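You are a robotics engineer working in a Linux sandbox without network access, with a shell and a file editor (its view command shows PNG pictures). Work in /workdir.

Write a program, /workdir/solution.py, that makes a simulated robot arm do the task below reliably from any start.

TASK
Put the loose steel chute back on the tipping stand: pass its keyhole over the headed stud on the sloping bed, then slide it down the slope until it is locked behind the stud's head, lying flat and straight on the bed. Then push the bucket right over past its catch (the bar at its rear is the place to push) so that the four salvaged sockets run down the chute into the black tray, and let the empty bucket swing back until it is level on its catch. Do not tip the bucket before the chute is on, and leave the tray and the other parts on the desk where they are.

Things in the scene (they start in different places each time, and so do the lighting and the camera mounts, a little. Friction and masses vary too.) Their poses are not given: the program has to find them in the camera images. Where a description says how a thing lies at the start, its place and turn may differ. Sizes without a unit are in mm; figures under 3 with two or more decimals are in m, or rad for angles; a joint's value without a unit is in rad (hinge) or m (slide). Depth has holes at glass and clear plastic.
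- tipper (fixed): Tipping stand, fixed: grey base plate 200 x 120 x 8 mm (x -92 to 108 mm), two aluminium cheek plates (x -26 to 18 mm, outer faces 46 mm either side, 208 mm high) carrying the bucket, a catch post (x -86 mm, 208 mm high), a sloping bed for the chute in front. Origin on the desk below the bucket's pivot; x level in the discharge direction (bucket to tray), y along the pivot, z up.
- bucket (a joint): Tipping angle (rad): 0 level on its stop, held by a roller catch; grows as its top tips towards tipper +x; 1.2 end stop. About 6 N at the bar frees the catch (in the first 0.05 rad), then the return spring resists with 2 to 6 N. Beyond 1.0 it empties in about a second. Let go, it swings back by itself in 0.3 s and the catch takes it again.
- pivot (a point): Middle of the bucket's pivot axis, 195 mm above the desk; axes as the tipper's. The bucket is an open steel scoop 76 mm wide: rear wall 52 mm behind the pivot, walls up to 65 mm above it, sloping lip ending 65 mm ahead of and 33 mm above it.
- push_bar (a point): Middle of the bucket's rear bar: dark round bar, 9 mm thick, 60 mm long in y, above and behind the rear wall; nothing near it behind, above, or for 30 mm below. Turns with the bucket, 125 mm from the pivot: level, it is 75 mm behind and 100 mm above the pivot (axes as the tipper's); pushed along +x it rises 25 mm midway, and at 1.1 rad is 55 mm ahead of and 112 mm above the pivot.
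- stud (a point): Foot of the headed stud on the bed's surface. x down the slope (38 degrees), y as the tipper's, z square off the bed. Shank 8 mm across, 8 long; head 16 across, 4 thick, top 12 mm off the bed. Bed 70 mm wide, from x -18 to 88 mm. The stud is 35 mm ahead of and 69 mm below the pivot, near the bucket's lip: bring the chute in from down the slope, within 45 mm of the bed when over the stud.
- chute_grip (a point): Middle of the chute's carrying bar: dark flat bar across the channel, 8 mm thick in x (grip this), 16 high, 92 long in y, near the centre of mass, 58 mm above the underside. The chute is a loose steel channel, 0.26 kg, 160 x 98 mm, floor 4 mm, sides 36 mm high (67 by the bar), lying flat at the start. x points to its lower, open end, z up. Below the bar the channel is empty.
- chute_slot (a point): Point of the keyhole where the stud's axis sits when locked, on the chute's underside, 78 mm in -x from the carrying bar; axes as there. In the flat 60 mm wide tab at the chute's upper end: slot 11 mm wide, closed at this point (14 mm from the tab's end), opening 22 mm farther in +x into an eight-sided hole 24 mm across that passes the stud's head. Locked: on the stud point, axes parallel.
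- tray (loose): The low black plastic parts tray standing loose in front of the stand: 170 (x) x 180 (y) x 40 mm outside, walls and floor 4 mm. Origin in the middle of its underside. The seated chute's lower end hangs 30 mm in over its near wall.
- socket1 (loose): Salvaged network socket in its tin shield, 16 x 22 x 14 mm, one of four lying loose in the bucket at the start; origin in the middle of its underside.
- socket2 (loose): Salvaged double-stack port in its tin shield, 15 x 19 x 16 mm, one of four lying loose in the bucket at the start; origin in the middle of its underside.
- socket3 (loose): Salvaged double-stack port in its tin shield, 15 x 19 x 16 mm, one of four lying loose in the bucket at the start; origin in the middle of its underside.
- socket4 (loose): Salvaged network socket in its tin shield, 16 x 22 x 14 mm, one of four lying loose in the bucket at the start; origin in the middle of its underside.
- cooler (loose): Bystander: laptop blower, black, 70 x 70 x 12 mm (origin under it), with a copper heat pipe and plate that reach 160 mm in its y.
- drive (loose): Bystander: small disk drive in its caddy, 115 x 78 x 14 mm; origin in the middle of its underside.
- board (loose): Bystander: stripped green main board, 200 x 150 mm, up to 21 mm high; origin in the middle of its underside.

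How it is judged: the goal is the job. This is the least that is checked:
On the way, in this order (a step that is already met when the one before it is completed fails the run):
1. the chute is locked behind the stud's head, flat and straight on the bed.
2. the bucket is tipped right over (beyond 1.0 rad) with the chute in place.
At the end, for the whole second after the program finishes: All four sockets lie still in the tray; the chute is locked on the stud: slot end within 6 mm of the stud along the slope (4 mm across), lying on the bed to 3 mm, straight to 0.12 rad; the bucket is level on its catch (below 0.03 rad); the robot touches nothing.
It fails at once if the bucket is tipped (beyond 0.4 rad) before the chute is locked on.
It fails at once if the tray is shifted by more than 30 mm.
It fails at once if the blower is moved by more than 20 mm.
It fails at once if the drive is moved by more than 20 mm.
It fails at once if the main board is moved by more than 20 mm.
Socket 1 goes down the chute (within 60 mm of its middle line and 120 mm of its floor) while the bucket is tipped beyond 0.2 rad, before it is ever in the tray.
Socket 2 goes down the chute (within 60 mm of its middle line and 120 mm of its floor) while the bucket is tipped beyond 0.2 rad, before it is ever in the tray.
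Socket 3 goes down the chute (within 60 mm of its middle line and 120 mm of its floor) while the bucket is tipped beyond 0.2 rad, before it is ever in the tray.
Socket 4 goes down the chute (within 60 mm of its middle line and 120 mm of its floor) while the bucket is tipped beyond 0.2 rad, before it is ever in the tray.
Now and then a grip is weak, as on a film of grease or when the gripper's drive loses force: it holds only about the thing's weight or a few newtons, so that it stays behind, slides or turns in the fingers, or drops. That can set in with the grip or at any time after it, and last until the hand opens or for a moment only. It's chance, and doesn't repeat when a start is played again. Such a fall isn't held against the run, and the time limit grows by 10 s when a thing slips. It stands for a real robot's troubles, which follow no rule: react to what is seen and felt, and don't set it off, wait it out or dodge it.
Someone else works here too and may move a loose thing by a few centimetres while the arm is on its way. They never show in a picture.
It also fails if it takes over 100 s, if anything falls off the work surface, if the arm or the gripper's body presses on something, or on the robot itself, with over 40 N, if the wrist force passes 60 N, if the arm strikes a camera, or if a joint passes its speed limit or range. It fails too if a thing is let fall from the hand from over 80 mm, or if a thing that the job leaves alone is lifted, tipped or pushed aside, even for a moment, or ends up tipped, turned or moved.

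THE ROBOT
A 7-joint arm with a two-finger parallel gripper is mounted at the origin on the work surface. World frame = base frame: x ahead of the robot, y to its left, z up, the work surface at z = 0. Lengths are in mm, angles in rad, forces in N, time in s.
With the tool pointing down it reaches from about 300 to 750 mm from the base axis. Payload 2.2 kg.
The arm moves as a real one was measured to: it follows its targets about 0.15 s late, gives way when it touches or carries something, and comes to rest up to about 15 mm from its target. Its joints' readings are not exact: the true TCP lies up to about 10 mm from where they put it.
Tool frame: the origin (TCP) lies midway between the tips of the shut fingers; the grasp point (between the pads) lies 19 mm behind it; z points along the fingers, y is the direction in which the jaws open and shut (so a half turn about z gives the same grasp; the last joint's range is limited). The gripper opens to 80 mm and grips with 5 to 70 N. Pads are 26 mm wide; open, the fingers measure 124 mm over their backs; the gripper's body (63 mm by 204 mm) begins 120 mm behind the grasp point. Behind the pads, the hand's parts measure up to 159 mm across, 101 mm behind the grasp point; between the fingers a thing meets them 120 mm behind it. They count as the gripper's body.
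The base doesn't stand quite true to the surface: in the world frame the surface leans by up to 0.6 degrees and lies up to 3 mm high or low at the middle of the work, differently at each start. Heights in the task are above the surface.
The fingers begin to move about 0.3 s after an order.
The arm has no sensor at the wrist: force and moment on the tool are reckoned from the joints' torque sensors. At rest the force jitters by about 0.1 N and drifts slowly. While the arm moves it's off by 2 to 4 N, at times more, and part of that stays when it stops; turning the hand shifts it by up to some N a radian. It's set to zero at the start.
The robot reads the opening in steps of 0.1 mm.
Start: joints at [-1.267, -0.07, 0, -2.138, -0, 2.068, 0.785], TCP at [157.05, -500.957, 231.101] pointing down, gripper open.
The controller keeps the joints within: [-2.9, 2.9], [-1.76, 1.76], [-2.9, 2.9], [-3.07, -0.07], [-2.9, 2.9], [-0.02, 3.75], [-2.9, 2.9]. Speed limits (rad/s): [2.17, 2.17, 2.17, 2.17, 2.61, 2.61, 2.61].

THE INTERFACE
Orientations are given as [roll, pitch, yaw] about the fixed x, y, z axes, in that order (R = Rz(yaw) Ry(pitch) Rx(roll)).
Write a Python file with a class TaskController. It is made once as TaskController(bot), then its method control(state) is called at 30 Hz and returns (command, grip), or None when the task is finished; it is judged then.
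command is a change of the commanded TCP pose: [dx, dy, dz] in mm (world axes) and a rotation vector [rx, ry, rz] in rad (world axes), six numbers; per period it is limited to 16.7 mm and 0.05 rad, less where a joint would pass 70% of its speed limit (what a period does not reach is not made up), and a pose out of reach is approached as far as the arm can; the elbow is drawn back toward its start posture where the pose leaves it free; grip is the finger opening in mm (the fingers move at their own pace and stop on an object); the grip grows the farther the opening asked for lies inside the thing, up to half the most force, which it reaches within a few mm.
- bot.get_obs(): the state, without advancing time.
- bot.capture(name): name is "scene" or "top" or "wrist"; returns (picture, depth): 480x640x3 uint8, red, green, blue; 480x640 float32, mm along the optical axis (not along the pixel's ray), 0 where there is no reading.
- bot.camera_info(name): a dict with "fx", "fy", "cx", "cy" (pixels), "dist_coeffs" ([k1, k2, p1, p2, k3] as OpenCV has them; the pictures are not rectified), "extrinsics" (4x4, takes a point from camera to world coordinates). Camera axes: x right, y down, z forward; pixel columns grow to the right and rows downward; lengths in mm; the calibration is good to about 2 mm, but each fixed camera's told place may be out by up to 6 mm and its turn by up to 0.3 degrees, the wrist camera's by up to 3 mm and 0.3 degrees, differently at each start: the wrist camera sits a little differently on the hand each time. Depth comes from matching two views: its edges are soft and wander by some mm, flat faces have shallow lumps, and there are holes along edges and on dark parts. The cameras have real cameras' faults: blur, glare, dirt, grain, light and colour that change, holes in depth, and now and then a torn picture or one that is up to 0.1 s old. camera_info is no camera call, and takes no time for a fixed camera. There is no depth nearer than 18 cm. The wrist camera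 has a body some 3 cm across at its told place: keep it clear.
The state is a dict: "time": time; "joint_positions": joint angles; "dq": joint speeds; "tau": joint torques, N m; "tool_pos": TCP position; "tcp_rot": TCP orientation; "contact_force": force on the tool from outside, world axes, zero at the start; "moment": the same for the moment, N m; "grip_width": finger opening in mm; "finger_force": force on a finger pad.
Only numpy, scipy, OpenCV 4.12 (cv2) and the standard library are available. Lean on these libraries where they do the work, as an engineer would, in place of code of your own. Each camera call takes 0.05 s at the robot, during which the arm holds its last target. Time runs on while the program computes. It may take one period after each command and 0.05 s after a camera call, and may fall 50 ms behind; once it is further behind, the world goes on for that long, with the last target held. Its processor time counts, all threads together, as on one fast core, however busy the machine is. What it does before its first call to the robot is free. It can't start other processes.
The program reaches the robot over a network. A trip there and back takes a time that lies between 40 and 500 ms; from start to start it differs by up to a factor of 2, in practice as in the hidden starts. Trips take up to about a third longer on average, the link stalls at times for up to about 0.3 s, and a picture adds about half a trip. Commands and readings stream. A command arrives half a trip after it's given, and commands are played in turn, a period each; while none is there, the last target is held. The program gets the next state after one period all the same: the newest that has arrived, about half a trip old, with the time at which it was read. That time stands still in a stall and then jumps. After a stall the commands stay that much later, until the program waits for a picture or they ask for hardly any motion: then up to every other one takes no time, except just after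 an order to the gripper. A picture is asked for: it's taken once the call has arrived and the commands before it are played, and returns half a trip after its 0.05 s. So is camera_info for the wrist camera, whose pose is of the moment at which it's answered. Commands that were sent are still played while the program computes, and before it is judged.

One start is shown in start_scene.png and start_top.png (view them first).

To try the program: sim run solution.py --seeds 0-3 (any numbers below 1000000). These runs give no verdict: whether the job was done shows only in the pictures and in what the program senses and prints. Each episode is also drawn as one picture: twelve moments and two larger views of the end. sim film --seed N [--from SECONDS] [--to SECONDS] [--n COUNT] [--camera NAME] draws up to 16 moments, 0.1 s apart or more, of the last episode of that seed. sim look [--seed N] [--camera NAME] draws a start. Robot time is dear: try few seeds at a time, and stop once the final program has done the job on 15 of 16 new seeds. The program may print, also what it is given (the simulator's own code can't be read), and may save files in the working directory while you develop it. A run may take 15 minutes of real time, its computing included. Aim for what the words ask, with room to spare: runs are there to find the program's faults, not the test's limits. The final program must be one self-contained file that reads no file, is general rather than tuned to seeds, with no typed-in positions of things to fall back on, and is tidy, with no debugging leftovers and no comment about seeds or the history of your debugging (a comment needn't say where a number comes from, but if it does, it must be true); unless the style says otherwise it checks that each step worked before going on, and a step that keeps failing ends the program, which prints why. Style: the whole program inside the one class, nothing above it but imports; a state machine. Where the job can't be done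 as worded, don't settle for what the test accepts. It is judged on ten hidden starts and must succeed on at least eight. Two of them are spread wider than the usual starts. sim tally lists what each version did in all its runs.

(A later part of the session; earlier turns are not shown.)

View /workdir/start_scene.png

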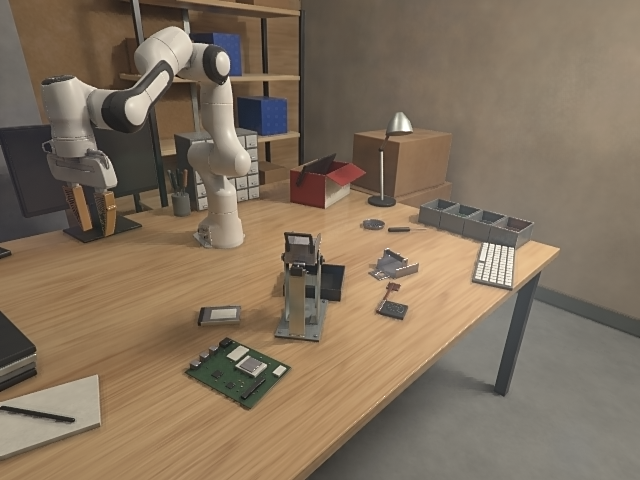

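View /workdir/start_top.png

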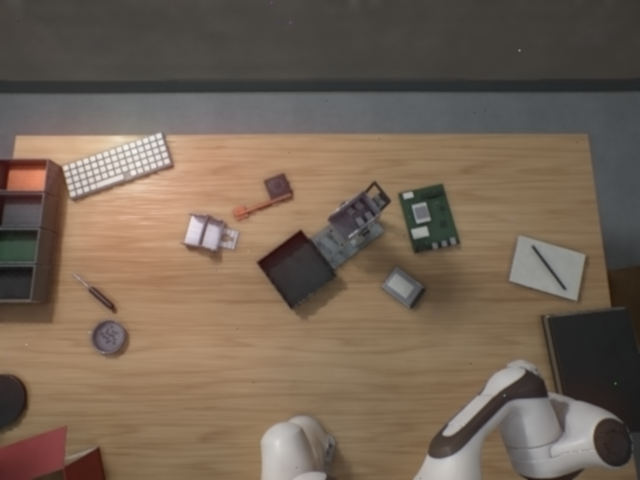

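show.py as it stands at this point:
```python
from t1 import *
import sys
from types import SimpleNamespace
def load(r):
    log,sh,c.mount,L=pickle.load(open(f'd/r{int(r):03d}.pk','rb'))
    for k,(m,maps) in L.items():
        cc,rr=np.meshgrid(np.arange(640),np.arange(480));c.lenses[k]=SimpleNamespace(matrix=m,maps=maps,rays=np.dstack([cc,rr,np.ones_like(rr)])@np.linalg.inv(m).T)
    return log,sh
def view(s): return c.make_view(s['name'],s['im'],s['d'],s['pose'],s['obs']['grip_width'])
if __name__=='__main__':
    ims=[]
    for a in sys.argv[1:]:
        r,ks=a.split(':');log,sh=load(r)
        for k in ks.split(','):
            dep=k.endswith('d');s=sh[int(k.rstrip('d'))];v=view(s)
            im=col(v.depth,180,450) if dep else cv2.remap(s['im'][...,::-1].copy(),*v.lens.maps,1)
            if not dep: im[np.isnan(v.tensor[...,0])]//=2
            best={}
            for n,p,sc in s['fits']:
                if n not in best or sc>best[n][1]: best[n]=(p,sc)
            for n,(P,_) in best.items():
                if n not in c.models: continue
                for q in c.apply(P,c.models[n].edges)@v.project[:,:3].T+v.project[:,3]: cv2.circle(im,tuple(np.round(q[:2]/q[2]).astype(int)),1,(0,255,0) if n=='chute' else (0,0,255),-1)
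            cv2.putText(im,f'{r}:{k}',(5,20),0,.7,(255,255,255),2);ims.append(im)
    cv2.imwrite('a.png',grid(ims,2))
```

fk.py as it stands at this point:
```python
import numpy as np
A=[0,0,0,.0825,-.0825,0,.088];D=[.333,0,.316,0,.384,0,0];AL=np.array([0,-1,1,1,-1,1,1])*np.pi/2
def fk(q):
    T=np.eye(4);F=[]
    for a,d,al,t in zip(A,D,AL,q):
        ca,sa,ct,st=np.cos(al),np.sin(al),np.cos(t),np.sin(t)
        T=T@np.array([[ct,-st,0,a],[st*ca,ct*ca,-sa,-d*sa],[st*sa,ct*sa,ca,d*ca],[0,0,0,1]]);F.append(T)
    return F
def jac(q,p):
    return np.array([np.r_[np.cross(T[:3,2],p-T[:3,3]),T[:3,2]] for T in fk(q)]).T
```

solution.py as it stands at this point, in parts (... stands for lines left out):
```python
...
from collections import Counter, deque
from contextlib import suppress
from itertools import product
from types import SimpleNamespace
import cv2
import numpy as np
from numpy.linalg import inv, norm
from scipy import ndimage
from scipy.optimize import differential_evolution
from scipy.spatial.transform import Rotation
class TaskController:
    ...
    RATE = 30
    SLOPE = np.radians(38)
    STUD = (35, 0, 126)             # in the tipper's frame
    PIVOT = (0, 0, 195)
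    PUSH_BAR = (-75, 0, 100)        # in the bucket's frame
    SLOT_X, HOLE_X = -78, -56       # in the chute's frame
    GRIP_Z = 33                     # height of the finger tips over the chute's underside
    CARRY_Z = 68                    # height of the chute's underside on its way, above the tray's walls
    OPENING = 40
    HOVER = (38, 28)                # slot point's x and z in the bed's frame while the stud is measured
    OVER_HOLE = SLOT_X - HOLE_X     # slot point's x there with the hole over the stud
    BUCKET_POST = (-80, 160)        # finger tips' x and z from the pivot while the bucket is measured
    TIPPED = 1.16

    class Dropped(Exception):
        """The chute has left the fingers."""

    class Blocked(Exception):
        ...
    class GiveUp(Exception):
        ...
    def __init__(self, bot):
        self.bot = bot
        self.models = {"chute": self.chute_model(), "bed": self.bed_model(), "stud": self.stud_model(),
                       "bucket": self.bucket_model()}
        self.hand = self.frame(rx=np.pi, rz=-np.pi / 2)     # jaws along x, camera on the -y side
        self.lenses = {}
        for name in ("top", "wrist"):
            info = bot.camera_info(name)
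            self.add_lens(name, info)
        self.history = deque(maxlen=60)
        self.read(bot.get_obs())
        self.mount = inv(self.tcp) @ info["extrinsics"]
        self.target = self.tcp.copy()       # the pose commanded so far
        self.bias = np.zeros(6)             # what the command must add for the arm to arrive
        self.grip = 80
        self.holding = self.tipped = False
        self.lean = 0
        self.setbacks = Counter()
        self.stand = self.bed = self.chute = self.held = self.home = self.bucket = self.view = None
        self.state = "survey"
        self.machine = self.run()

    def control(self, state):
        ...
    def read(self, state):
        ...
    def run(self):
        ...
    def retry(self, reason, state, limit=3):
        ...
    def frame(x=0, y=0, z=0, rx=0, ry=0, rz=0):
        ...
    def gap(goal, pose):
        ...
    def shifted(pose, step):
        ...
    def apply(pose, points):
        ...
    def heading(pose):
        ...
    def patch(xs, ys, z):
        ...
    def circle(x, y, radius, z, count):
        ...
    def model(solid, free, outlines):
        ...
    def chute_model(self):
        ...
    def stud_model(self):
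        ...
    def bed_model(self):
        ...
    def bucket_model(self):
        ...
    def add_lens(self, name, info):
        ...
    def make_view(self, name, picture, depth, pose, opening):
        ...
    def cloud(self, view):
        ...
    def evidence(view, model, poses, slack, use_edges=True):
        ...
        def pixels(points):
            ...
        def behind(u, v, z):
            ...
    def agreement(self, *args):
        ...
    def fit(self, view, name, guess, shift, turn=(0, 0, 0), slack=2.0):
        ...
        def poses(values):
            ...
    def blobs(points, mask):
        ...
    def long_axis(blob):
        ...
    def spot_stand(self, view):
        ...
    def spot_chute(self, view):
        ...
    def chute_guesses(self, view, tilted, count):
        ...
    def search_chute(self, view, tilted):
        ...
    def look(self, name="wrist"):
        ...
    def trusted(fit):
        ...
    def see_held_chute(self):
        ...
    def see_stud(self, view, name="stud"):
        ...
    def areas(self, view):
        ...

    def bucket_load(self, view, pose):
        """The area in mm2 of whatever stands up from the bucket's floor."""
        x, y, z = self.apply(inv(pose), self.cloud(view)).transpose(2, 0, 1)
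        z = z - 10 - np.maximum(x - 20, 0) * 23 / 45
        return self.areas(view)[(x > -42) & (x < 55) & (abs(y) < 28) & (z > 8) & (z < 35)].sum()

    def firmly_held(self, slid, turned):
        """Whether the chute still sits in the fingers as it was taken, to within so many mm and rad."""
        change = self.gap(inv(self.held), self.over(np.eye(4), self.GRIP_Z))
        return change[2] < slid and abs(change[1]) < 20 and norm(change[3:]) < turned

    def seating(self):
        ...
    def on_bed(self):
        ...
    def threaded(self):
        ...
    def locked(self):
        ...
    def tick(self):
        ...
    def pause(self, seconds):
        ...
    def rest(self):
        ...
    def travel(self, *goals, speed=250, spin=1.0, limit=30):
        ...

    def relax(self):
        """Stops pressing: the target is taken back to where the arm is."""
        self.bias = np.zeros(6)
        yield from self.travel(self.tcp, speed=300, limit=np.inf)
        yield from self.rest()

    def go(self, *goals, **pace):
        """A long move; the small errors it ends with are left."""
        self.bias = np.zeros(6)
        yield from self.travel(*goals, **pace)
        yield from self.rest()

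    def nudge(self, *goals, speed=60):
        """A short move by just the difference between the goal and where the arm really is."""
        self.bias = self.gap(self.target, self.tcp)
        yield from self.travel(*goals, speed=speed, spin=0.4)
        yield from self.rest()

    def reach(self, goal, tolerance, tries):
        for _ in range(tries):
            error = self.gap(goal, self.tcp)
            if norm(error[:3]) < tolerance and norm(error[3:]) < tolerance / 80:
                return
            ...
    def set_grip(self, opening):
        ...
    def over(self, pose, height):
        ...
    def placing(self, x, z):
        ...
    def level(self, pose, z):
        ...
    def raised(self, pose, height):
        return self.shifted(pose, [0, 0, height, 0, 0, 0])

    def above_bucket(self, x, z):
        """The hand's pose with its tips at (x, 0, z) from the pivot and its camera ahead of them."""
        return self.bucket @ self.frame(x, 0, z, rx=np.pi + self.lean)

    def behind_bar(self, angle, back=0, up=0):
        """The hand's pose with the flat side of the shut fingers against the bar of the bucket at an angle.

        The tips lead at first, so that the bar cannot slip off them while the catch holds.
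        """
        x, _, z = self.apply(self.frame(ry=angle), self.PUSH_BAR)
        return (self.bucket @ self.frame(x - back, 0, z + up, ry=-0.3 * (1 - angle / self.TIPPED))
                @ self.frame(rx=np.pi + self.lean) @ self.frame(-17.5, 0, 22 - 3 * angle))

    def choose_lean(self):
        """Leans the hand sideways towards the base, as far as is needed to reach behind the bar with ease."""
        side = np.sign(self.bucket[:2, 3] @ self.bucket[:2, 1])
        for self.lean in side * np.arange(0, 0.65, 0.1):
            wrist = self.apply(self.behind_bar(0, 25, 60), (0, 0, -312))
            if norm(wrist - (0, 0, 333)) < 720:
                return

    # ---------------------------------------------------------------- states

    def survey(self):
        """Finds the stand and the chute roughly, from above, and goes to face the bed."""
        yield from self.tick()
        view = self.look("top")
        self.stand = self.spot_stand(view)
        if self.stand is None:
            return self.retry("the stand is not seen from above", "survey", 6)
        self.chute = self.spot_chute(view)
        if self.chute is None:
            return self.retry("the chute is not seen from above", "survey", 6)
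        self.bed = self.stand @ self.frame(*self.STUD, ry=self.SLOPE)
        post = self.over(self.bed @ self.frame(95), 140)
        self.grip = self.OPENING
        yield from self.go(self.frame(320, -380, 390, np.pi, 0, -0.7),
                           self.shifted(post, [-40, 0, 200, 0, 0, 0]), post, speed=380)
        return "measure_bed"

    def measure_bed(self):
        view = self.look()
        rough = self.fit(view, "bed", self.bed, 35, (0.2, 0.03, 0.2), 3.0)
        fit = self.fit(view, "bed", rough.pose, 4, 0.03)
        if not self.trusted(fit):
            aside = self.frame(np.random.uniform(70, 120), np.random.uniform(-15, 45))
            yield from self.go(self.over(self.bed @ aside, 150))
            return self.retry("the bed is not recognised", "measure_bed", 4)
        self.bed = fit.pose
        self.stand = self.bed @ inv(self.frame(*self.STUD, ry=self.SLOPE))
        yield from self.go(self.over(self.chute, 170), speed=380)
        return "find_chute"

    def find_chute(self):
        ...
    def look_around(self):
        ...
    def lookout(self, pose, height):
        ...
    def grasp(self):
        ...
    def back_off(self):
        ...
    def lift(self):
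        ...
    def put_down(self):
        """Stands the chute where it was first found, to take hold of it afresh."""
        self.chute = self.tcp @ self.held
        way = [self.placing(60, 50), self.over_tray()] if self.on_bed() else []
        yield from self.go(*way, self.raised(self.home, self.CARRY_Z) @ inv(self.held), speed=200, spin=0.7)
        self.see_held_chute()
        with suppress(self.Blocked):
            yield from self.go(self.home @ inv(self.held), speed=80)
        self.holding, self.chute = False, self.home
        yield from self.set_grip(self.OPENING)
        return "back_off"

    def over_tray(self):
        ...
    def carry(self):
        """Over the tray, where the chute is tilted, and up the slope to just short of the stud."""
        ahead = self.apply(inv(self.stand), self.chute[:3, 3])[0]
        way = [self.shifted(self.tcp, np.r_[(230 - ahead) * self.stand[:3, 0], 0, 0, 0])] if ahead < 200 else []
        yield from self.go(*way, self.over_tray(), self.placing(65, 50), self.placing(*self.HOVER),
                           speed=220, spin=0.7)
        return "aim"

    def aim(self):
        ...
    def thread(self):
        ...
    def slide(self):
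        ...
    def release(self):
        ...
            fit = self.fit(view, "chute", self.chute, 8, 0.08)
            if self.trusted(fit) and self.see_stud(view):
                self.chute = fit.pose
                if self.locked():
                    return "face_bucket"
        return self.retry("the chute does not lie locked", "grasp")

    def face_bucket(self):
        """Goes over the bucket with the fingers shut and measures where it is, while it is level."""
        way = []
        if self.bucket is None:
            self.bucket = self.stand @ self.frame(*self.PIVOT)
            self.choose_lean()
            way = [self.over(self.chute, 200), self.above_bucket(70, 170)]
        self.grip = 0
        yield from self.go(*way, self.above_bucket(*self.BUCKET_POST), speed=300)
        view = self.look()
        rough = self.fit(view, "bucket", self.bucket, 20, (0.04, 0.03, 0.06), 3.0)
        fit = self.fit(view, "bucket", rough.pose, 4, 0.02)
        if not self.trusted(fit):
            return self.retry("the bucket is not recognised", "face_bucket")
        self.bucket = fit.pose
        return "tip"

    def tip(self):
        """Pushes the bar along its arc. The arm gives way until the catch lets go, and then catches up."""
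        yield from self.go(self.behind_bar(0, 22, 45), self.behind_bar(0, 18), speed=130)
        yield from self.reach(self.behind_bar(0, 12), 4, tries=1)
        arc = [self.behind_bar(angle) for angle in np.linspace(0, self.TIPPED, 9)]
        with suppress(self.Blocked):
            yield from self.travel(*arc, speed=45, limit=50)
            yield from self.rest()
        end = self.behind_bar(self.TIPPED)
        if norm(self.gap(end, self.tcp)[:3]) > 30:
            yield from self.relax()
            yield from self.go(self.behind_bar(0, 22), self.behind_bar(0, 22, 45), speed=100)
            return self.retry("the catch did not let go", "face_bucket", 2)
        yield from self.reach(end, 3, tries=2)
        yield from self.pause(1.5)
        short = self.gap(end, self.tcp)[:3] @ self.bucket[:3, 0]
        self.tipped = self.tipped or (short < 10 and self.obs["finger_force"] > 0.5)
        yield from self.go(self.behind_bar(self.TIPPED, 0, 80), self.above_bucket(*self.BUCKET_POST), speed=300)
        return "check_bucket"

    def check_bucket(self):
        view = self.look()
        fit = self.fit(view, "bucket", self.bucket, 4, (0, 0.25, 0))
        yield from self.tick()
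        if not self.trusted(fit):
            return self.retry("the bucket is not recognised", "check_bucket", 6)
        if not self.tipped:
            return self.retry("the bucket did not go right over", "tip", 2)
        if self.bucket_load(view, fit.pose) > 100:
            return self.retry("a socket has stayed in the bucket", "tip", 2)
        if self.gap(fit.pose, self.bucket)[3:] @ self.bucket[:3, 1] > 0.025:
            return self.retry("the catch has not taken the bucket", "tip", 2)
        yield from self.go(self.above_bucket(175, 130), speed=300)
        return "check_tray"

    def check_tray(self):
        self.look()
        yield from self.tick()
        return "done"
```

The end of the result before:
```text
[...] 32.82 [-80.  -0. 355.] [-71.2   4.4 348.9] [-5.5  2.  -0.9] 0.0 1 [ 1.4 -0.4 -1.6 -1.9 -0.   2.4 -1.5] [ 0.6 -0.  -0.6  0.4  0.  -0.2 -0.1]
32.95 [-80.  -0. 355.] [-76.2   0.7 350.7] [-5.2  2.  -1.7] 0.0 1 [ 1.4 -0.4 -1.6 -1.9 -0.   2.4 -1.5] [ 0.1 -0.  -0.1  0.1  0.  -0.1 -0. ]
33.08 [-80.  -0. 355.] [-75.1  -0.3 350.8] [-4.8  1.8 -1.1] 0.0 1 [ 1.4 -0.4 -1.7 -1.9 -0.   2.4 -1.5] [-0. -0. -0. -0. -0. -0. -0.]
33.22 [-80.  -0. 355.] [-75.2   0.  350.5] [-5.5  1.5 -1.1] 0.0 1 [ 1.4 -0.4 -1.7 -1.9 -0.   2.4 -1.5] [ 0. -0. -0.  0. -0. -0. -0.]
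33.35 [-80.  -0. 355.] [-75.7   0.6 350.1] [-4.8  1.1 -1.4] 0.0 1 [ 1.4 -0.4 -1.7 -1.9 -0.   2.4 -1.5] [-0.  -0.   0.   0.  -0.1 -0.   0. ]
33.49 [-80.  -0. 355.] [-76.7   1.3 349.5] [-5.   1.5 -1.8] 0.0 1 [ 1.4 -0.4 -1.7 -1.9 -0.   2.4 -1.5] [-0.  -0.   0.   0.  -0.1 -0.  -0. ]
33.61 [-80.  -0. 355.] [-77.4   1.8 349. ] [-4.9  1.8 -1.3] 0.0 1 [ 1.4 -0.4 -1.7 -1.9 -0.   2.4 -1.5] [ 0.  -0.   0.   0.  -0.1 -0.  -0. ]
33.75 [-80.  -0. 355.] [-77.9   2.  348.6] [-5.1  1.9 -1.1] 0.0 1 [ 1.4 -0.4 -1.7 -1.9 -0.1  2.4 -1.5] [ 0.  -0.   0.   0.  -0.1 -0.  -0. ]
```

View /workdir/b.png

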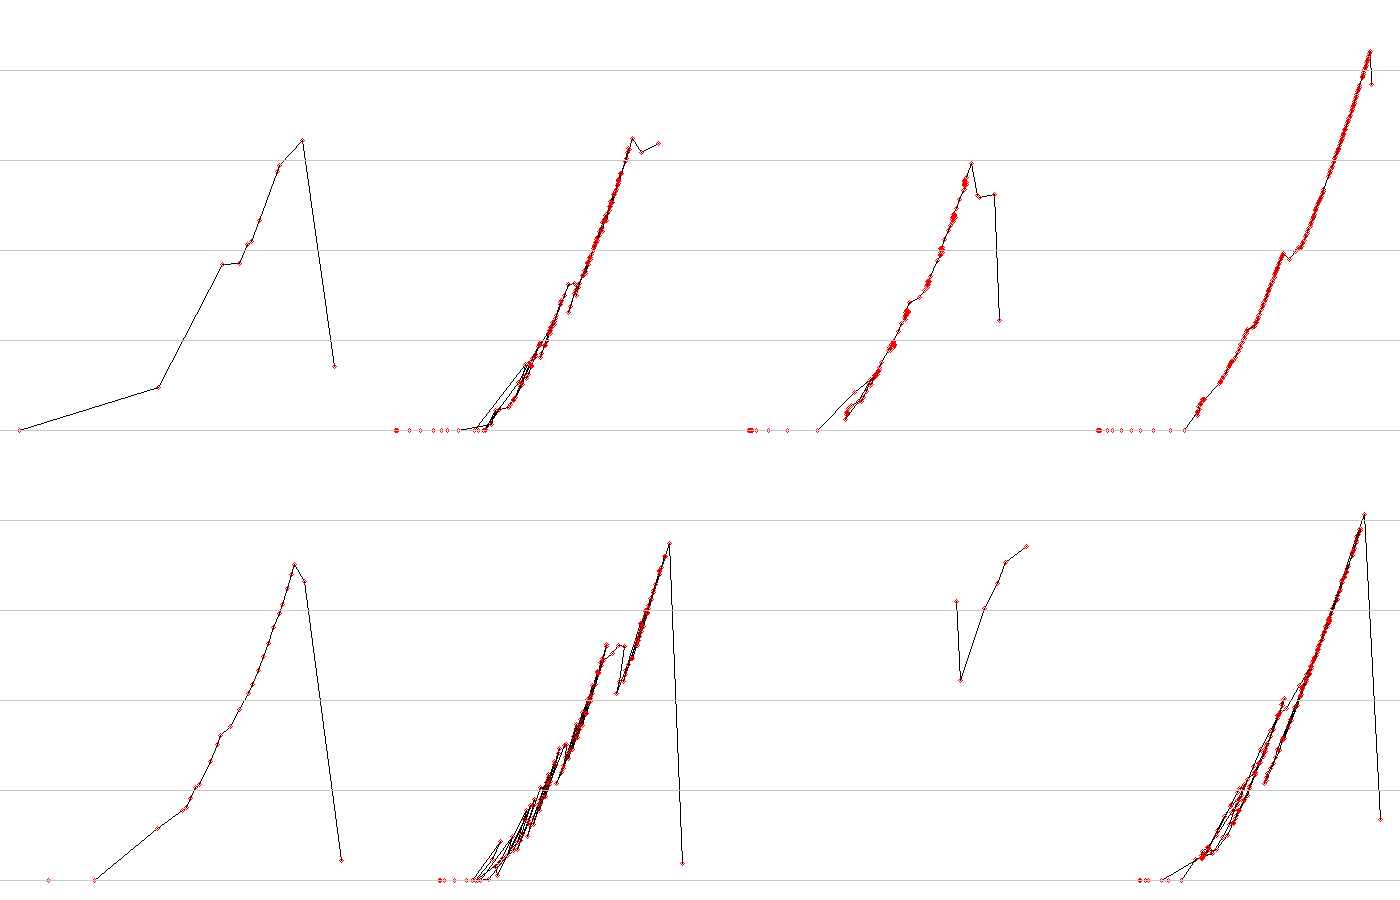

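```bash
cd /workdir; cat > ik.py <<'E'
from show import *
from fk import *
from scipy.spatial.transform import Rotation as Rot
Q0=np.array([-1.267,-0.07,0,-2.138,0,2.068,.785]);VM=np.array([2.17]*4+[2.61]*3)
def tcp(q):
    T=fk(q)[-1].copy();T[:3,3]=T[:3,3]*1e3+312.3*T[:3,2];return T@c.frame(rz=-np.pi/4)
def step(q,T,k,W):
    A=tcp(q);e=c.gap(T,A);e[:3]/=1e3;J=jac(q,A[:3,3]/1e3);P=J.T@np.linalg.inv(J@J.T+1e-5*np.eye(6))
    return P@e+(np.eye(7)-P@J)@(k*W*(Q0-q))/30
if __name__=='__main__':
  for r in (6,8):
    log,sh=load(r);log=[l for l in log if l[2] not in('tip','check_bucket','check_tray','done')]
    idx=[i for i in range(1,len(log)) if log[i][2]!=log[i-1][2]]+[len(log)-1]
    print(r,np.array([log[i][0]['joint_positions'][2] for i in idx]))
    for W in (np.ones(7),np.eye(7)[2]):
      for k in (0,.5,1,2):
        q=Q0.copy();Q=[]
        for l in log: q=q+step(q,l[1],k,W);Q.append(q[2])
        print(W[0],k,np.array(Q)[idx])
E
python3 ik.py
```

```text
6 [ 0.89  0.48  0.28  0.1   0.07 -0.03 -0.07 -0.05 -0.02  0.03 -0.9 ]
1.0 0 [ 1.3   2.15  2.22  2.32  2.23  1.67  1.58  1.63  1.7   1.46 -0.28]
1.0 0.5 [ 1.22  1.94  1.96  2.03  1.93  1.67  1.57  1.62  1.7   1.41 -0.02]
1.0 1 [1.16 0.72 0.62 0.53 0.6  0.74 0.7  0.69 0.67 0.79 0.17]
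1.0 2 [1.08 0.68 0.61 0.53 0.6  0.73 0.71 0.68 0.66 0.83 0.31]
0.0 0 [ 1.3   2.15  2.22  2.32  2.23  1.67  1.58  1.63  1.7   1.46 -0.28]
0.0 0.5 [ 1.03  0.7   0.5   0.27  0.23  0.05 -0.01 -0.02  0.    0.05 -1.39]
0.0 1 [ 0.59  0.26  0.13  0.04  0.03 -0.02 -0.05 -0.02  0.    0.04 -0.77]
0.0 2 [ 0.2   0.05  0.01  0.   -0.   -0.   -0.02 -0.01  0.01  0.03 -0.25]
8 [ 0.82  0.53  0.3   0.11  0.07 -0.17 -0.2  -0.18 -0.16 -0.11 -1.65]
1.0 0 [ 1.56  2.26  2.32  2.4   2.33  1.88  1.84  1.89  1.92  1.72 -0.28]
1.0 0.5 [1.56 2.   1.98 2.03 1.94 1.83 1.81 1.88 1.92 1.72 0.15]
1.0 1 [1.56 1.91 1.94 2.02 1.94 1.85 1.83 1.88 1.92 1.72 0.39]
1.0 2 [0.93 0.65 0.58 0.5  0.56 0.57 0.55 0.53 0.52 0.65 0.57]
0.0 0 [ 1.56  2.26  2.32  2.4   2.33  1.88  1.84  1.89  1.92  1.72 -0.28]
0.0 0.5 [ 0.96  0.73  0.52  0.29  0.25 -0.03 -0.06 -0.04 -0.02  0.04 -1.65]
0.0 1 [ 0.55  0.33  0.17  0.06  0.03 -0.1  -0.07 -0.02 -0.    0.03 -1.6 ]
0.0 2 [ 0.2   0.1   0.03  0.   -0.   -0.05 -0.03 -0.01  0.    0.02 -0.21]
```

```bash
cd /workdir; cat > ik2.py <<'E'
from ik import *
from multiprocessing import Pool
c.hand=c.frame(rx=np.pi,rz=-np.pi/2);c.holding=False;c.obs={'contact_force':np.zeros(3)};c.bias=np.zeros(6)
W=np.eye(7)[2]
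class Sim:
    def __init__(s): s.q=Q0.copy();c.target=tcp(s.q);s.reset()
    def reset(s): s.m=np.zeros(4);s.t=0
    def go(s,*g,wait=1,**k):
        import itertools
        for _ in itertools.chain(c.travel(*g,**k),range(int(wait*30))):
            d=step(s.q,c.target,.6,W);v=np.max(abs(d)*30/VM);s.q=s.q+d/max(1,v/.7);s.t+=1/30
            s.m=np.maximum(s.m,[abs(s.q[2]),v,s.q[3]+3,abs(s.q[6])])
def case(a):
    (x,y,yaw),var=a;s=Sim();c.stand=c.frame(x,y,rz=np.radians(yaw));bed=c.stand@c.frame(*c.STUD,ry=c.SLOPE);o=[]
    post=c.over(bed@c.frame(95),140)
    if var%2==0: s.go(c.frame(320,-380,390,np.pi,0,-.7),c.shifted(post,[-40,0,200,0,0,0]),post,speed=380)
    else: s.go(c.frame(350,-400,380,np.pi,0,-.7),c.over(c.stand@c.frame(150),370),post,speed=330,spin=.7)
    o+=list(s.m[:2])+[s.t];s.reset()
    ch=c.frame(500,400,rz=1.9);s.go(c.over(ch,170),speed=380,wait=2);s.go(c.over(ch,33),wait=4);o+=list(s.m[:2]);s.reset()
    s.go(c.over(c.stand@c.frame(230),115),c.over(bed@c.frame(143),83),c.over(bed@c.frame(78),40),speed=220,spin=.7,wait=12);o+=list(s.m[:2]);s.reset()
    ch=bed@c.frame(78);s.go(c.over(ch,100));c.bucket=c.stand@c.frame(z=195);s.reset()
    side=np.sign(c.bucket[:2,3]@c.bucket[:2,1])
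    for c.lean in side*np.arange(0,.65,.1):
        if np.linalg.norm(c.apply(c.behind_bar(0,25,60),(0,0,-312))-(0,0,333))<(720,750)[var%2]: break
    P=c.above_bucket(-80,160)
    if var<2: s.go(c.over(ch,200),c.above_bucket(70,170),P,speed=300)
    elif var<4: s.go(c.over(ch,170),c.over(c.stand@c.frame(70),355),P,speed=300,spin=.9)
    else: s.go(c.over(ch,170),c.over(c.stand@c.frame(110),355),c.over(c.stand@c.frame(-20),355),P,speed=300,spin=1)
    o+=list(s.m[:2])+[s.t,c.lean];s.reset()
    s.go(c.behind_bar(0,22,45),c.behind_bar(0,18),speed=130,wait=2);s.go(*[c.behind_bar(a) for a in np.linspace(0,1.16,5)],speed=45,wait=3);s.go(c.behind_bar(1.16,0,80),P,speed=250);s.go(c.above_bucket(150,130),speed=250)
    return o+list(s.m)
if __name__=='__main__':
  S=[(626,-230,113),(551,-145,108),(617,-9,130),(567,-30,109),(637,-106,115),(566,-89,129),(650,-133,131),(546,-66,113),(690,-250,140),(500,20,100),(500,-200,140),(690,20,100)]
  with Pool(4) as p:
    for var in map(int,sys.argv[1:]): print(var);print(np.array(p.map(case,[(s,var) for s in S])))
E
OMP_NUM_THREADS=1 python3 ik2.py 0 1 3 5
```

```text
0
[[  0.82   0.4    4.     0.59   0.28   0.18   0.47   1.77   2.     3.77  -0.6    1.7    0.52   1.73   1.45]
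 [  1.14   0.38   3.93   0.83   0.3    0.1    0.4    1.01   0.63   3.8   -0.3    0.74   0.45   1.41   1.86]
 [  1.3    0.38   4.27   1.18   0.52   0.14   0.45   1.48   0.84   3.77  -0.6    1.66   0.41   1.41   1.44]
 [  1.85   4.48   4.2    1.96   0.41   0.98   0.23   0.26   0.43   3.83  -0.1    0.51   0.32   1.48   1.68]
 [  1.04   0.52   4.03   0.66   0.29   0.14   0.4    1.63   1.69   3.77  -0.6    1.78   0.38   1.4    1.49]
 [  1.02   0.39   4.23   0.97   0.6    0.25   0.49   1.39   0.64   3.77  -0.5    1.57   0.44   1.46   1.42]
 [  0.98   0.36   4.27   0.78   0.38   0.1    0.58   1.7    1.39   3.77  -0.6    1.57   0.7    2.03   1.51]
 [  1.41   0.39   4.07   1.31   0.44   0.15   0.4    0.71   0.6    3.83  -0.1    0.5    0.37   1.51   1.7 ]
 [  0.85   0.57   4.4    0.74   0.38   0.17   3.41   2.28  25.85   3.77  -0.6    2.44 138.6    4.06   2.41]
 [  1.82   0.86   4.33   1.8    0.3    0.9    0.26   0.15   0.45   3.87  -0.     0.48   0.35   1.2    1.74]
 [  0.5    0.45   4.4    0.87   0.64   0.98   1.49   1.39   0.74   3.77  -0.6    1.46   0.54   1.67   1.72]
 [  0.92   0.83   4.47   0.56   0.39   0.2    0.23   0.12   0.72   3.77  -0.4    0.11   0.37   1.37   1.43]]
1
[[  0.49   0.52   4.83   0.45   0.3    0.18   0.47   1.77   2.     3.77  -0.6    1.7    0.52   1.73   1.45]
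 [  0.75   0.49   4.73   0.53   0.3    0.1    0.4    0.67   0.61   3.83  -0.1    0.46   0.41   1.66   1.72]
 [  0.75   0.52   5.27   0.54   0.42   0.06   0.45   1.24   1.42   3.77  -0.4    0.81   0.51   1.68   1.98]
 [  0.71   0.44   4.9    0.46   0.33   0.09   0.36   0.42   0.6    3.87  -0.     0.29   0.29   1.62   1.53]
 [  0.54   0.46   4.9    0.42   0.32   0.15   0.4    1.08   1.42   3.77  -0.5    0.71   0.44   1.57   1.94]
 [  0.91   0.43   5.23   0.77   0.49   0.24   0.49   1.65   1.41   3.8   -0.3    1.73   0.52   1.68   1.48]
 [  0.65   0.56   5.3    0.52   0.37   0.09   0.58   1.7    1.39   3.77  -0.6    1.57   0.7    2.03   1.51]
 [  0.86   0.49   4.83   0.61   0.35   0.07   0.39   0.6    0.59   3.87  -0.     0.41   0.36   1.64   1.65]
 [  0.56   0.71   5.53   0.56   0.42   0.18   3.4    2.28  25.85   3.77  -0.6    2.44 138.59   4.06   2.41]
 [  0.83   0.43   5.03   0.51   0.27   0.06   0.31   0.48   0.56   3.87  -0.     0.43   0.32   1.14   1.35]
 [  0.58   0.56   5.53   1.01   1.     0.98   1.43   1.39   0.74   3.77  -0.6    1.46   0.54   1.67   1.72]
 [  0.54   0.47   5.23   0.36   0.38   0.22   0.23   0.08   0.65   3.8   -0.3    0.09   0.33   1.51   1.35]]
3
[[  0.49   0.52   4.83   0.45   0.3    0.18   0.47   0.17   0.81   4.07  -0.6    0.11   0.53   1.75   2.06]
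 [  0.75   0.49   4.73   0.53   0.3    0.1    0.4    0.32   0.55   3.97  -0.1    0.21   0.4    1.65   1.69]
 [  0.75   0.52   5.27   0.54   0.42   0.06   0.45   0.28   0.65   4.    -0.4    0.19   0.5    1.66   1.9 ]
 [  0.71   0.44   4.9    0.46   0.33   0.09   0.36   0.25   0.48   3.97  -0.     0.16   0.29   1.62   1.51]
 [  0.54   0.46   4.9    0.42   0.32   0.15   0.4    0.18   0.61   4.03  -0.5    0.14   0.43   1.55   1.87]
 [  0.91   0.43   5.23   0.77   0.49   0.24   0.49   0.46   0.66   4.    -0.3    0.31   0.53   1.68   1.98]
 [  0.65   0.56   5.3    0.52   0.37   0.09   0.58   0.25   1.16   4.07  -0.6    0.1    0.7    2.03   2.23]
 [  0.86   0.49   4.83   0.61   0.35   0.07   0.39   0.35   0.52   3.97  -0.     0.22   0.36   1.64   1.63]
 [  0.56   0.71   5.53   0.56   0.42   0.18   3.4    0.42  28.43   4.07  -0.6    0.69 166.02   4.09   2.16]
 [  0.83   0.43   5.03   0.51   0.27   0.06   0.31   0.38   0.41   3.97  -0.     0.36   0.31   1.14   1.35]
 [  0.58   0.56   5.53   1.01   1.     0.98   1.43   0.69   1.22   4.07  -0.6    0.47   0.55   1.68   2.6 ]
 [  0.54   0.47   5.23   0.36   0.38   0.22   0.23   0.09   0.45   4.    -0.3    0.1    0.32   1.51   1.34]]
5
[[  0.49   0.52   4.83   0.45   0.3    0.18   0.47   0.2    0.71   4.23  -0.6    0.11   0.53   1.75   2.06]
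 [  0.75   0.49   4.73   0.53   0.3    0.1    0.4    0.36   0.57   4.17  -0.1    0.16   0.4    1.65   1.68]
 [  0.75   0.52   5.27   0.54   0.42   0.06   0.45   0.31   0.65   4.2   -0.4    0.13   0.49   1.66   1.89]
 [  0.71   0.44   4.9    0.46   0.33   0.09   0.36   0.29   0.49   4.17  -0.     0.13   0.29   1.62   1.5 ]
 [  0.54   0.46   4.9    0.42   0.32   0.15   0.4    0.19   0.6    4.2   -0.5    0.15   0.42   1.55   1.87]
 [  0.91   0.43   5.23   0.77   0.49   0.24   0.49   0.47   0.66   4.17  -0.3    0.23   0.53   1.68   1.97]
 [  0.65   0.56   5.3    0.52   0.37   0.09   0.58   0.28   1.03   4.23  -0.6    0.08   0.7    2.03   2.23]
 [  0.86   0.49   4.83   0.61   0.35   0.07   0.39   0.38   0.54   4.17  -0.     0.18   0.36   1.64   1.62]
 [  0.56   0.71   5.53   0.56   0.42   0.18   3.4    0.46  26.32   4.23  -0.6    0.71 150.32   2.57   2.45]
 [  0.83   0.43   5.03   0.51   0.27   0.06   0.31   0.35   0.42   4.17  -0.     0.34   0.3    1.14   1.35]
 [  0.58   0.56   5.53   1.01   1.     0.98   1.43   0.48   1.22   4.23  -0.6    0.32   0.55   1.68   2.6 ]
 [  0.54   0.47   5.23   0.36   0.38   0.22   0.23   0.11   0.46   4.17  -0.3    0.1    0.32   1.51   1.34]]
```

```bash
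cd /workdir; python3 - <<'E'
s=open('solution.py').read()
def cut(a,b,new):
    global s
    i=s.index(a);j=s.index(b,i) if b else len(s);s=s[:i]+new+s[j:]
cut('    def behind_bar(','    # ---------------------------------------------------------------- states','''    def behind_bar(self, angle, back=0, up=0):
        """The hand's pose with the flat side of the shut fingers against the bar of the bucket at an angle.

        The tips lead at first, so that the bar cannot slip off them while the catch holds.
        """
        x, _, z = self.apply(self.frame(ry=angle), self.PUSH_BAR)
        pitch = self.lead * (1 - angle / self.TIPPED) * max(0, 1 - up / 60)
        return (self.bucket @ self.frame(x - back, 0, z + up, ry=-pitch)
                @ self.frame(rx=np.pi + self.lean) @ self.frame(-17.5, 0, 23 - 3 * angle))

    def stretch(self, pose):
        """The distance from the arm's shoulder to its wrist with the hand at a pose; 719 is full stretch."""
        span = self.apply(pose, (0, 0, -312)) - (0, 0, 333)
        return np.hypot(span @ pose[:3, 2], norm(np.cross(span, pose[:3, 2])) - 88)

    def choose_attitude(self):
        """Leans the hand sideways towards the base, and lets the tips lead less, as far as reach demands."""
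        side = np.sign(self.bucket[:2, 3] @ self.bucket[:2, 1])
        options = []
        for self.lean, self.lead in product(side * np.linspace(0, 0.5, 6), np.linspace(0, 0.3, 7)):
            stretch = max(self.stretch(self.behind_bar(0, 18, up)) for up in (0, 45))
            options.append((max(stretch - 675, 0) / 50 + abs(self.lean) - 2 * self.lead, self.lean, self.lead))
        _, self.lean, self.lead = min(options)

''')
cut('    def face_bucket(',None,'''    def face_bucket(self):
        """Goes over the bucket with the fingers shut and measures where it is, while it is level."""
        way = []
        if self.bucket is None:
            self.bucket = self.stand @ self.frame(*self.PIVOT)
            self.choose_attitude()
            # The hand is stood upright before it is turned; both at once would swing the elbow far out.
            way = [self.over(self.chute, 170), self.over(self.stand @ self.frame(70), 355)]
        self.grip = 0
        yield from self.go(*way, self.above_bucket(*self.BUCKET_POST), speed=280, spin=0.8)
        view = self.look()
        rough = self.fit(view, "bucket", self.bucket, 20, (0.04, 0.03, 0.06), 3.0)
        fit = self.fit(view, "bucket", rough.pose, 4, 0.02)
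        if not self.trusted(fit):
            return self.retry("the bucket is not recognised", "face_bucket")
        self.bucket = fit.pose
        return "approach_bar"

    def approach_bar(self):
        yield from self.go(self.behind_bar(0, 18, 45), self.behind_bar(0, 16), speed=130, spin=0.6)
        yield from self.reach(self.behind_bar(0, 8), 3, tries=1)
        return "free_catch"

    def free_catch(self):
        """Leans on the bar ever harder until the catch lets go, and the arm springs forward.

        The catch sticks, and takes 30 to 45 N. If it holds beyond that, it is unloaded and tried again.
        """
        reason = "the catch did not let go"
        most = min(42 + 2 * self.setbacks[reason], 48)
        start, idle = self.target, self.obs["contact_force"]
        forward, contact = self.bucket[:3, 0], self.behind_bar(0)
        direction = forward + 0.6 * self.lead * self.bucket[:3, 2]
        pushed = 0
        for _ in range(5 * self.RATE):
            force = norm(self.obs["contact_force"] - idle)
            pushed = min(pushed + np.clip(1.5 * (most - force), -50, 45) / self.RATE, 125)
            self.target = self.shifted(start, np.r_[pushed * direction, 0, 0, 0])
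            yield from self.tick()
            if self.gap(self.tcp, contact)[:3] @ forward > 20:
                return "tip"
        yield from self.travel(self.behind_bar(0, 8), speed=120, limit=np.inf)
        yield from self.rest()
        if self.obs["finger_force"] > 0.5:
            yield from self.nudge(self.behind_bar(0, 8))
        return self.retry(reason, "free_catch", 6)

    def tip(self):
        """Follows the bar's arc to near the end stop, waits for the sockets, and lifts the fingers off the bar."""
        arc = [self.behind_bar(angle) for angle in np.linspace(0, self.TIPPED, 9)]
        ahead = [pose for pose in arc[:-1] if self.gap(pose, self.target)[:3] @ self.bucket[:3, 0] > 5]
        yield from self.travel(*ahead, arc[-1], speed=60, limit=50)
        yield from self.rest()
        if self.obs["finger_force"] > 0.5:
            yield from self.reach(arc[-1], 3, tries=2)
            yield from self.pause(1.5)
            short = self.gap(arc[-1], self.tcp)[:3] @ self.bucket[:3, 0]
            self.tipped |= bool(short < 8 and self.obs["finger_force"] > 0.5)
        yield from self.go(self.behind_bar(self.TIPPED, 0, 80), self.above_bucket(*self.BUCKET_POST), speed=250)
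        return "check_bucket"

    def check_bucket(self):
        yield from self.tick()
        view = self.look()
        fit = self.fit(view, "bucket", self.bucket, 5, (0, 0.25, 0))
        if not self.trusted(fit):
            return self.retry("the bucket is not recognised", "check_bucket", 6)
        if not self.tipped:
            return self.retry("the bucket did not go right over", "approach_bar")
        if self.bucket_load(view, fit.pose) > 120:
            return self.retry("a socket has stayed in the bucket", "approach_bar", 2)
        if self.gap(fit.pose, self.bucket)[3:] @ self.bucket[:3, 1] > 0.025:
            return self.retry("the catch has not taken the bucket", "approach_bar", 2)
        yield from self.go(self.stand @ self.frame(140, 0, 330, rx=np.pi), speed=250, spin=0.7)
        return "check_tray"

    def check_tray(self):
        """Checks that the chute has stayed in place and that the sockets have run off it into the tray."""
        yield from self.tick()
        view = self.look()
        fit = self.fit(view, "chute", self.chute, 12, 0.1)
        if not self.trusted(fit):
            return self.retry("the chute is not seen in its place", "check_tray", 2)
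        count = self.count_sockets(view, fit.pose)
        if count < 4:
            return self.retry(f"only {count} of the sockets are seen in the tray", "check_tray", 1)
        return "done"
''')
s=s.replace('''    def firmly_held(''','''    def count_sockets(self, view, chute):
        """Counts the socket-high, flat-topped lumps on the tray's floor; touching ones count by their area."""
        points = self.cloud(view)
        x, y, z = self.apply(inv(self.stand), points).transpose(2, 0, 1)
        u, v, _ = self.apply(inv(chute), points).transpose(2, 0, 1)
        z = z - np.nanmedian(z[(abs(x - 220) < 50) & (abs(y) < 60)])
        tray = (abs(x - 205) < 100) & (abs(y) < 105) & ~((u < 72) & (abs(v) < 55) & (z > 26))
        lumps = ndimage.binary_opening(tray & (z > 9) & (z < 25), np.ones((6, 6)))
        labels, count = ndimage.label(lumps)
        areas = ndimage.sum_labels(self.areas(view), labels, np.arange(count) + 1)
        self.lumps = lumps, areas
        return int(sum(max(1, round(area / 300)) for area in areas if area > 60))

    def firmly_held(''')
cut('    def go(self','    def nudge(','''    def go(self, *goals, **pace):
        """A long move. Small errors are left; a stretch that the joints' limits cut off is made up."""
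        self.bias = np.zeros(6)
        yield from self.travel(*goals, **pace)
        yield from self.rest()
        error = self.gap(self.target, self.tcp)
        if (norm(error[:3]) > 16 or norm(error[3:]) > 0.07) and norm(self.obs["contact_force"]) < 12:
            self.target = self.tcp
            yield from self.travel(goals[-1], speed=100, spin=0.4)
            yield from self.rest()

''')
s=s.replace('''            yield from self.go(self.home @ inv(self.held), speed=80)
''','''            yield from self.travel(self.home @ inv(self.held), speed=80)
            yield from self.rest()
''')
s=s.replace('''self.frame(320, -380, 390, np.pi, 0, -0.7),
                           self.shifted(post, [-40, 0, 200, 0, 0, 0]), post, speed=380)''','''self.frame(350, -400, 380, np.pi, 0, -0.7),
                           self.over(self.stand @ self.frame(150), 370), post, speed=330, spin=0.7)''')
s=s.replace("170), speed=380)","170), speed=330, spin=0.7)").replace("speed=220, spin=0.7)","speed=200, spin=0.6)").replace("self.lean = 0\n","self.lean = self.lead = 0\n").replace("(-80, 160) ","(-75, 150) ")
open('solution.py','w').write(s)
E
python3 - <<'E'
from show import *
c.hand=c.frame(rx=np.pi,rz=-np.pi/2)
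for x,y,yaw in [(626,-230,113),(551,-145,108),(617,-9,130),(567,-30,109),(637,-106,115),(566,-89,129),(650,-133,131),(690,-250,140),(670,-230,135),(690,20,100)]:
    c.bucket=c.frame(x,y,195,rz=np.radians(yaw));c.choose_attitude();print(x,y,yaw,np.array([c.lean,c.lead,c.stretch(c.behind_bar(0,18)),c.stretch(c.behind_bar(0,18,45)),c.stretch(c.above_bucket(-75,150))]))
ims=[]
for r in (6,7,8):
    log,sh=load(r);s=sh[-1];v=view(s);c.stand=s['stand'];f=c.fit(v,'chute',s['bed']@c.frame(78),12,.1);print(f.agreement,c.count_sockets(v,f.pose),c.lumps[1])
    im=cv2.remap(s['im'][...,::-1].copy(),*v.lens.maps,1);im[c.lumps[0],1]=255;ims+=[im[:330,:400],col(c.cloud(v)[:330,:400,2],-5,50)]
cv2.imwrite('a.png',grid(ims,2))
for r in (3,4,5,6,7,8,9):
    log,sh=load(r)
    for k,s in enumerate(sh):
        F=[f for f in s['fits'] if f[0]=='bucket']
        if F and r>5: print(r,k,round(c.bucket_load(view(s),F[-1][1])),end='; ')
E
grep -A12 "0.1 == survey" d/r007.txt | head -5
```

View /workdir/a.png

```text
626 -230 113 [ -0.5    0.3  670.4  641.59 603.79]
551 -145 108 [ -0.     0.3  658.58 637.02 617.42]
617 -9 130 [ -0.2    0.3  679.05 650.32 620.32]
567 -30 109 [ -0.     0.3  630.13 617.75 605.87]
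637 -106 115 [ -0.3    0.3  663.9  639.6  610.51]
566 -89 129 [ -0.1    0.3  675.66 643.38 612.83]
650 -133 131 [ -0.5    0.2  679.65 661.73 626.57]
690 -250 140 [ -0.5    0.05 761.84 765.98 737.37]
670 -230 135 [ -0.5    0.05 721.35 726.3  697.95]
690 20 100 [ -0.1    0.3  671.17 670.46 666.  ]
[0.64 1.   0.69] 4 [375.99 548.29 412.64]
[0.61 1.   0.66] 5 [302.92 364.88  56.07 261.57 373.56 118.64]
[0.71 1.   0.57] 6 [380.41 255.02 103.43 288.32 281.87  81.3 ]
6 11 1286; 6 12 12; 7 12 1204; 7 13 1258; 7 14 82; 8 11 1193; 8 12 1210; 8 13 62; 9 1 1254; 9 2 1281; 9 3 0; 9 4 0; 9 5 0; 9 6 0; 9 7 0; 9 8 0; 9 9 0; 9 10 0; 0.1 == survey
0.4 look 0
0.4 RETRY the chute is not seen from above
0.9 look 1
5.7  rest 1.6 err(tool) [ 0.9 -2.8 -0.9] [ 14.9  17.6 -12.1] F [-1.6 -1.4  1.7] w 39.9 ff 0.0 q [-0.3 -0.2  0.8 -2.5 -0.8  2.4  1.1]
```

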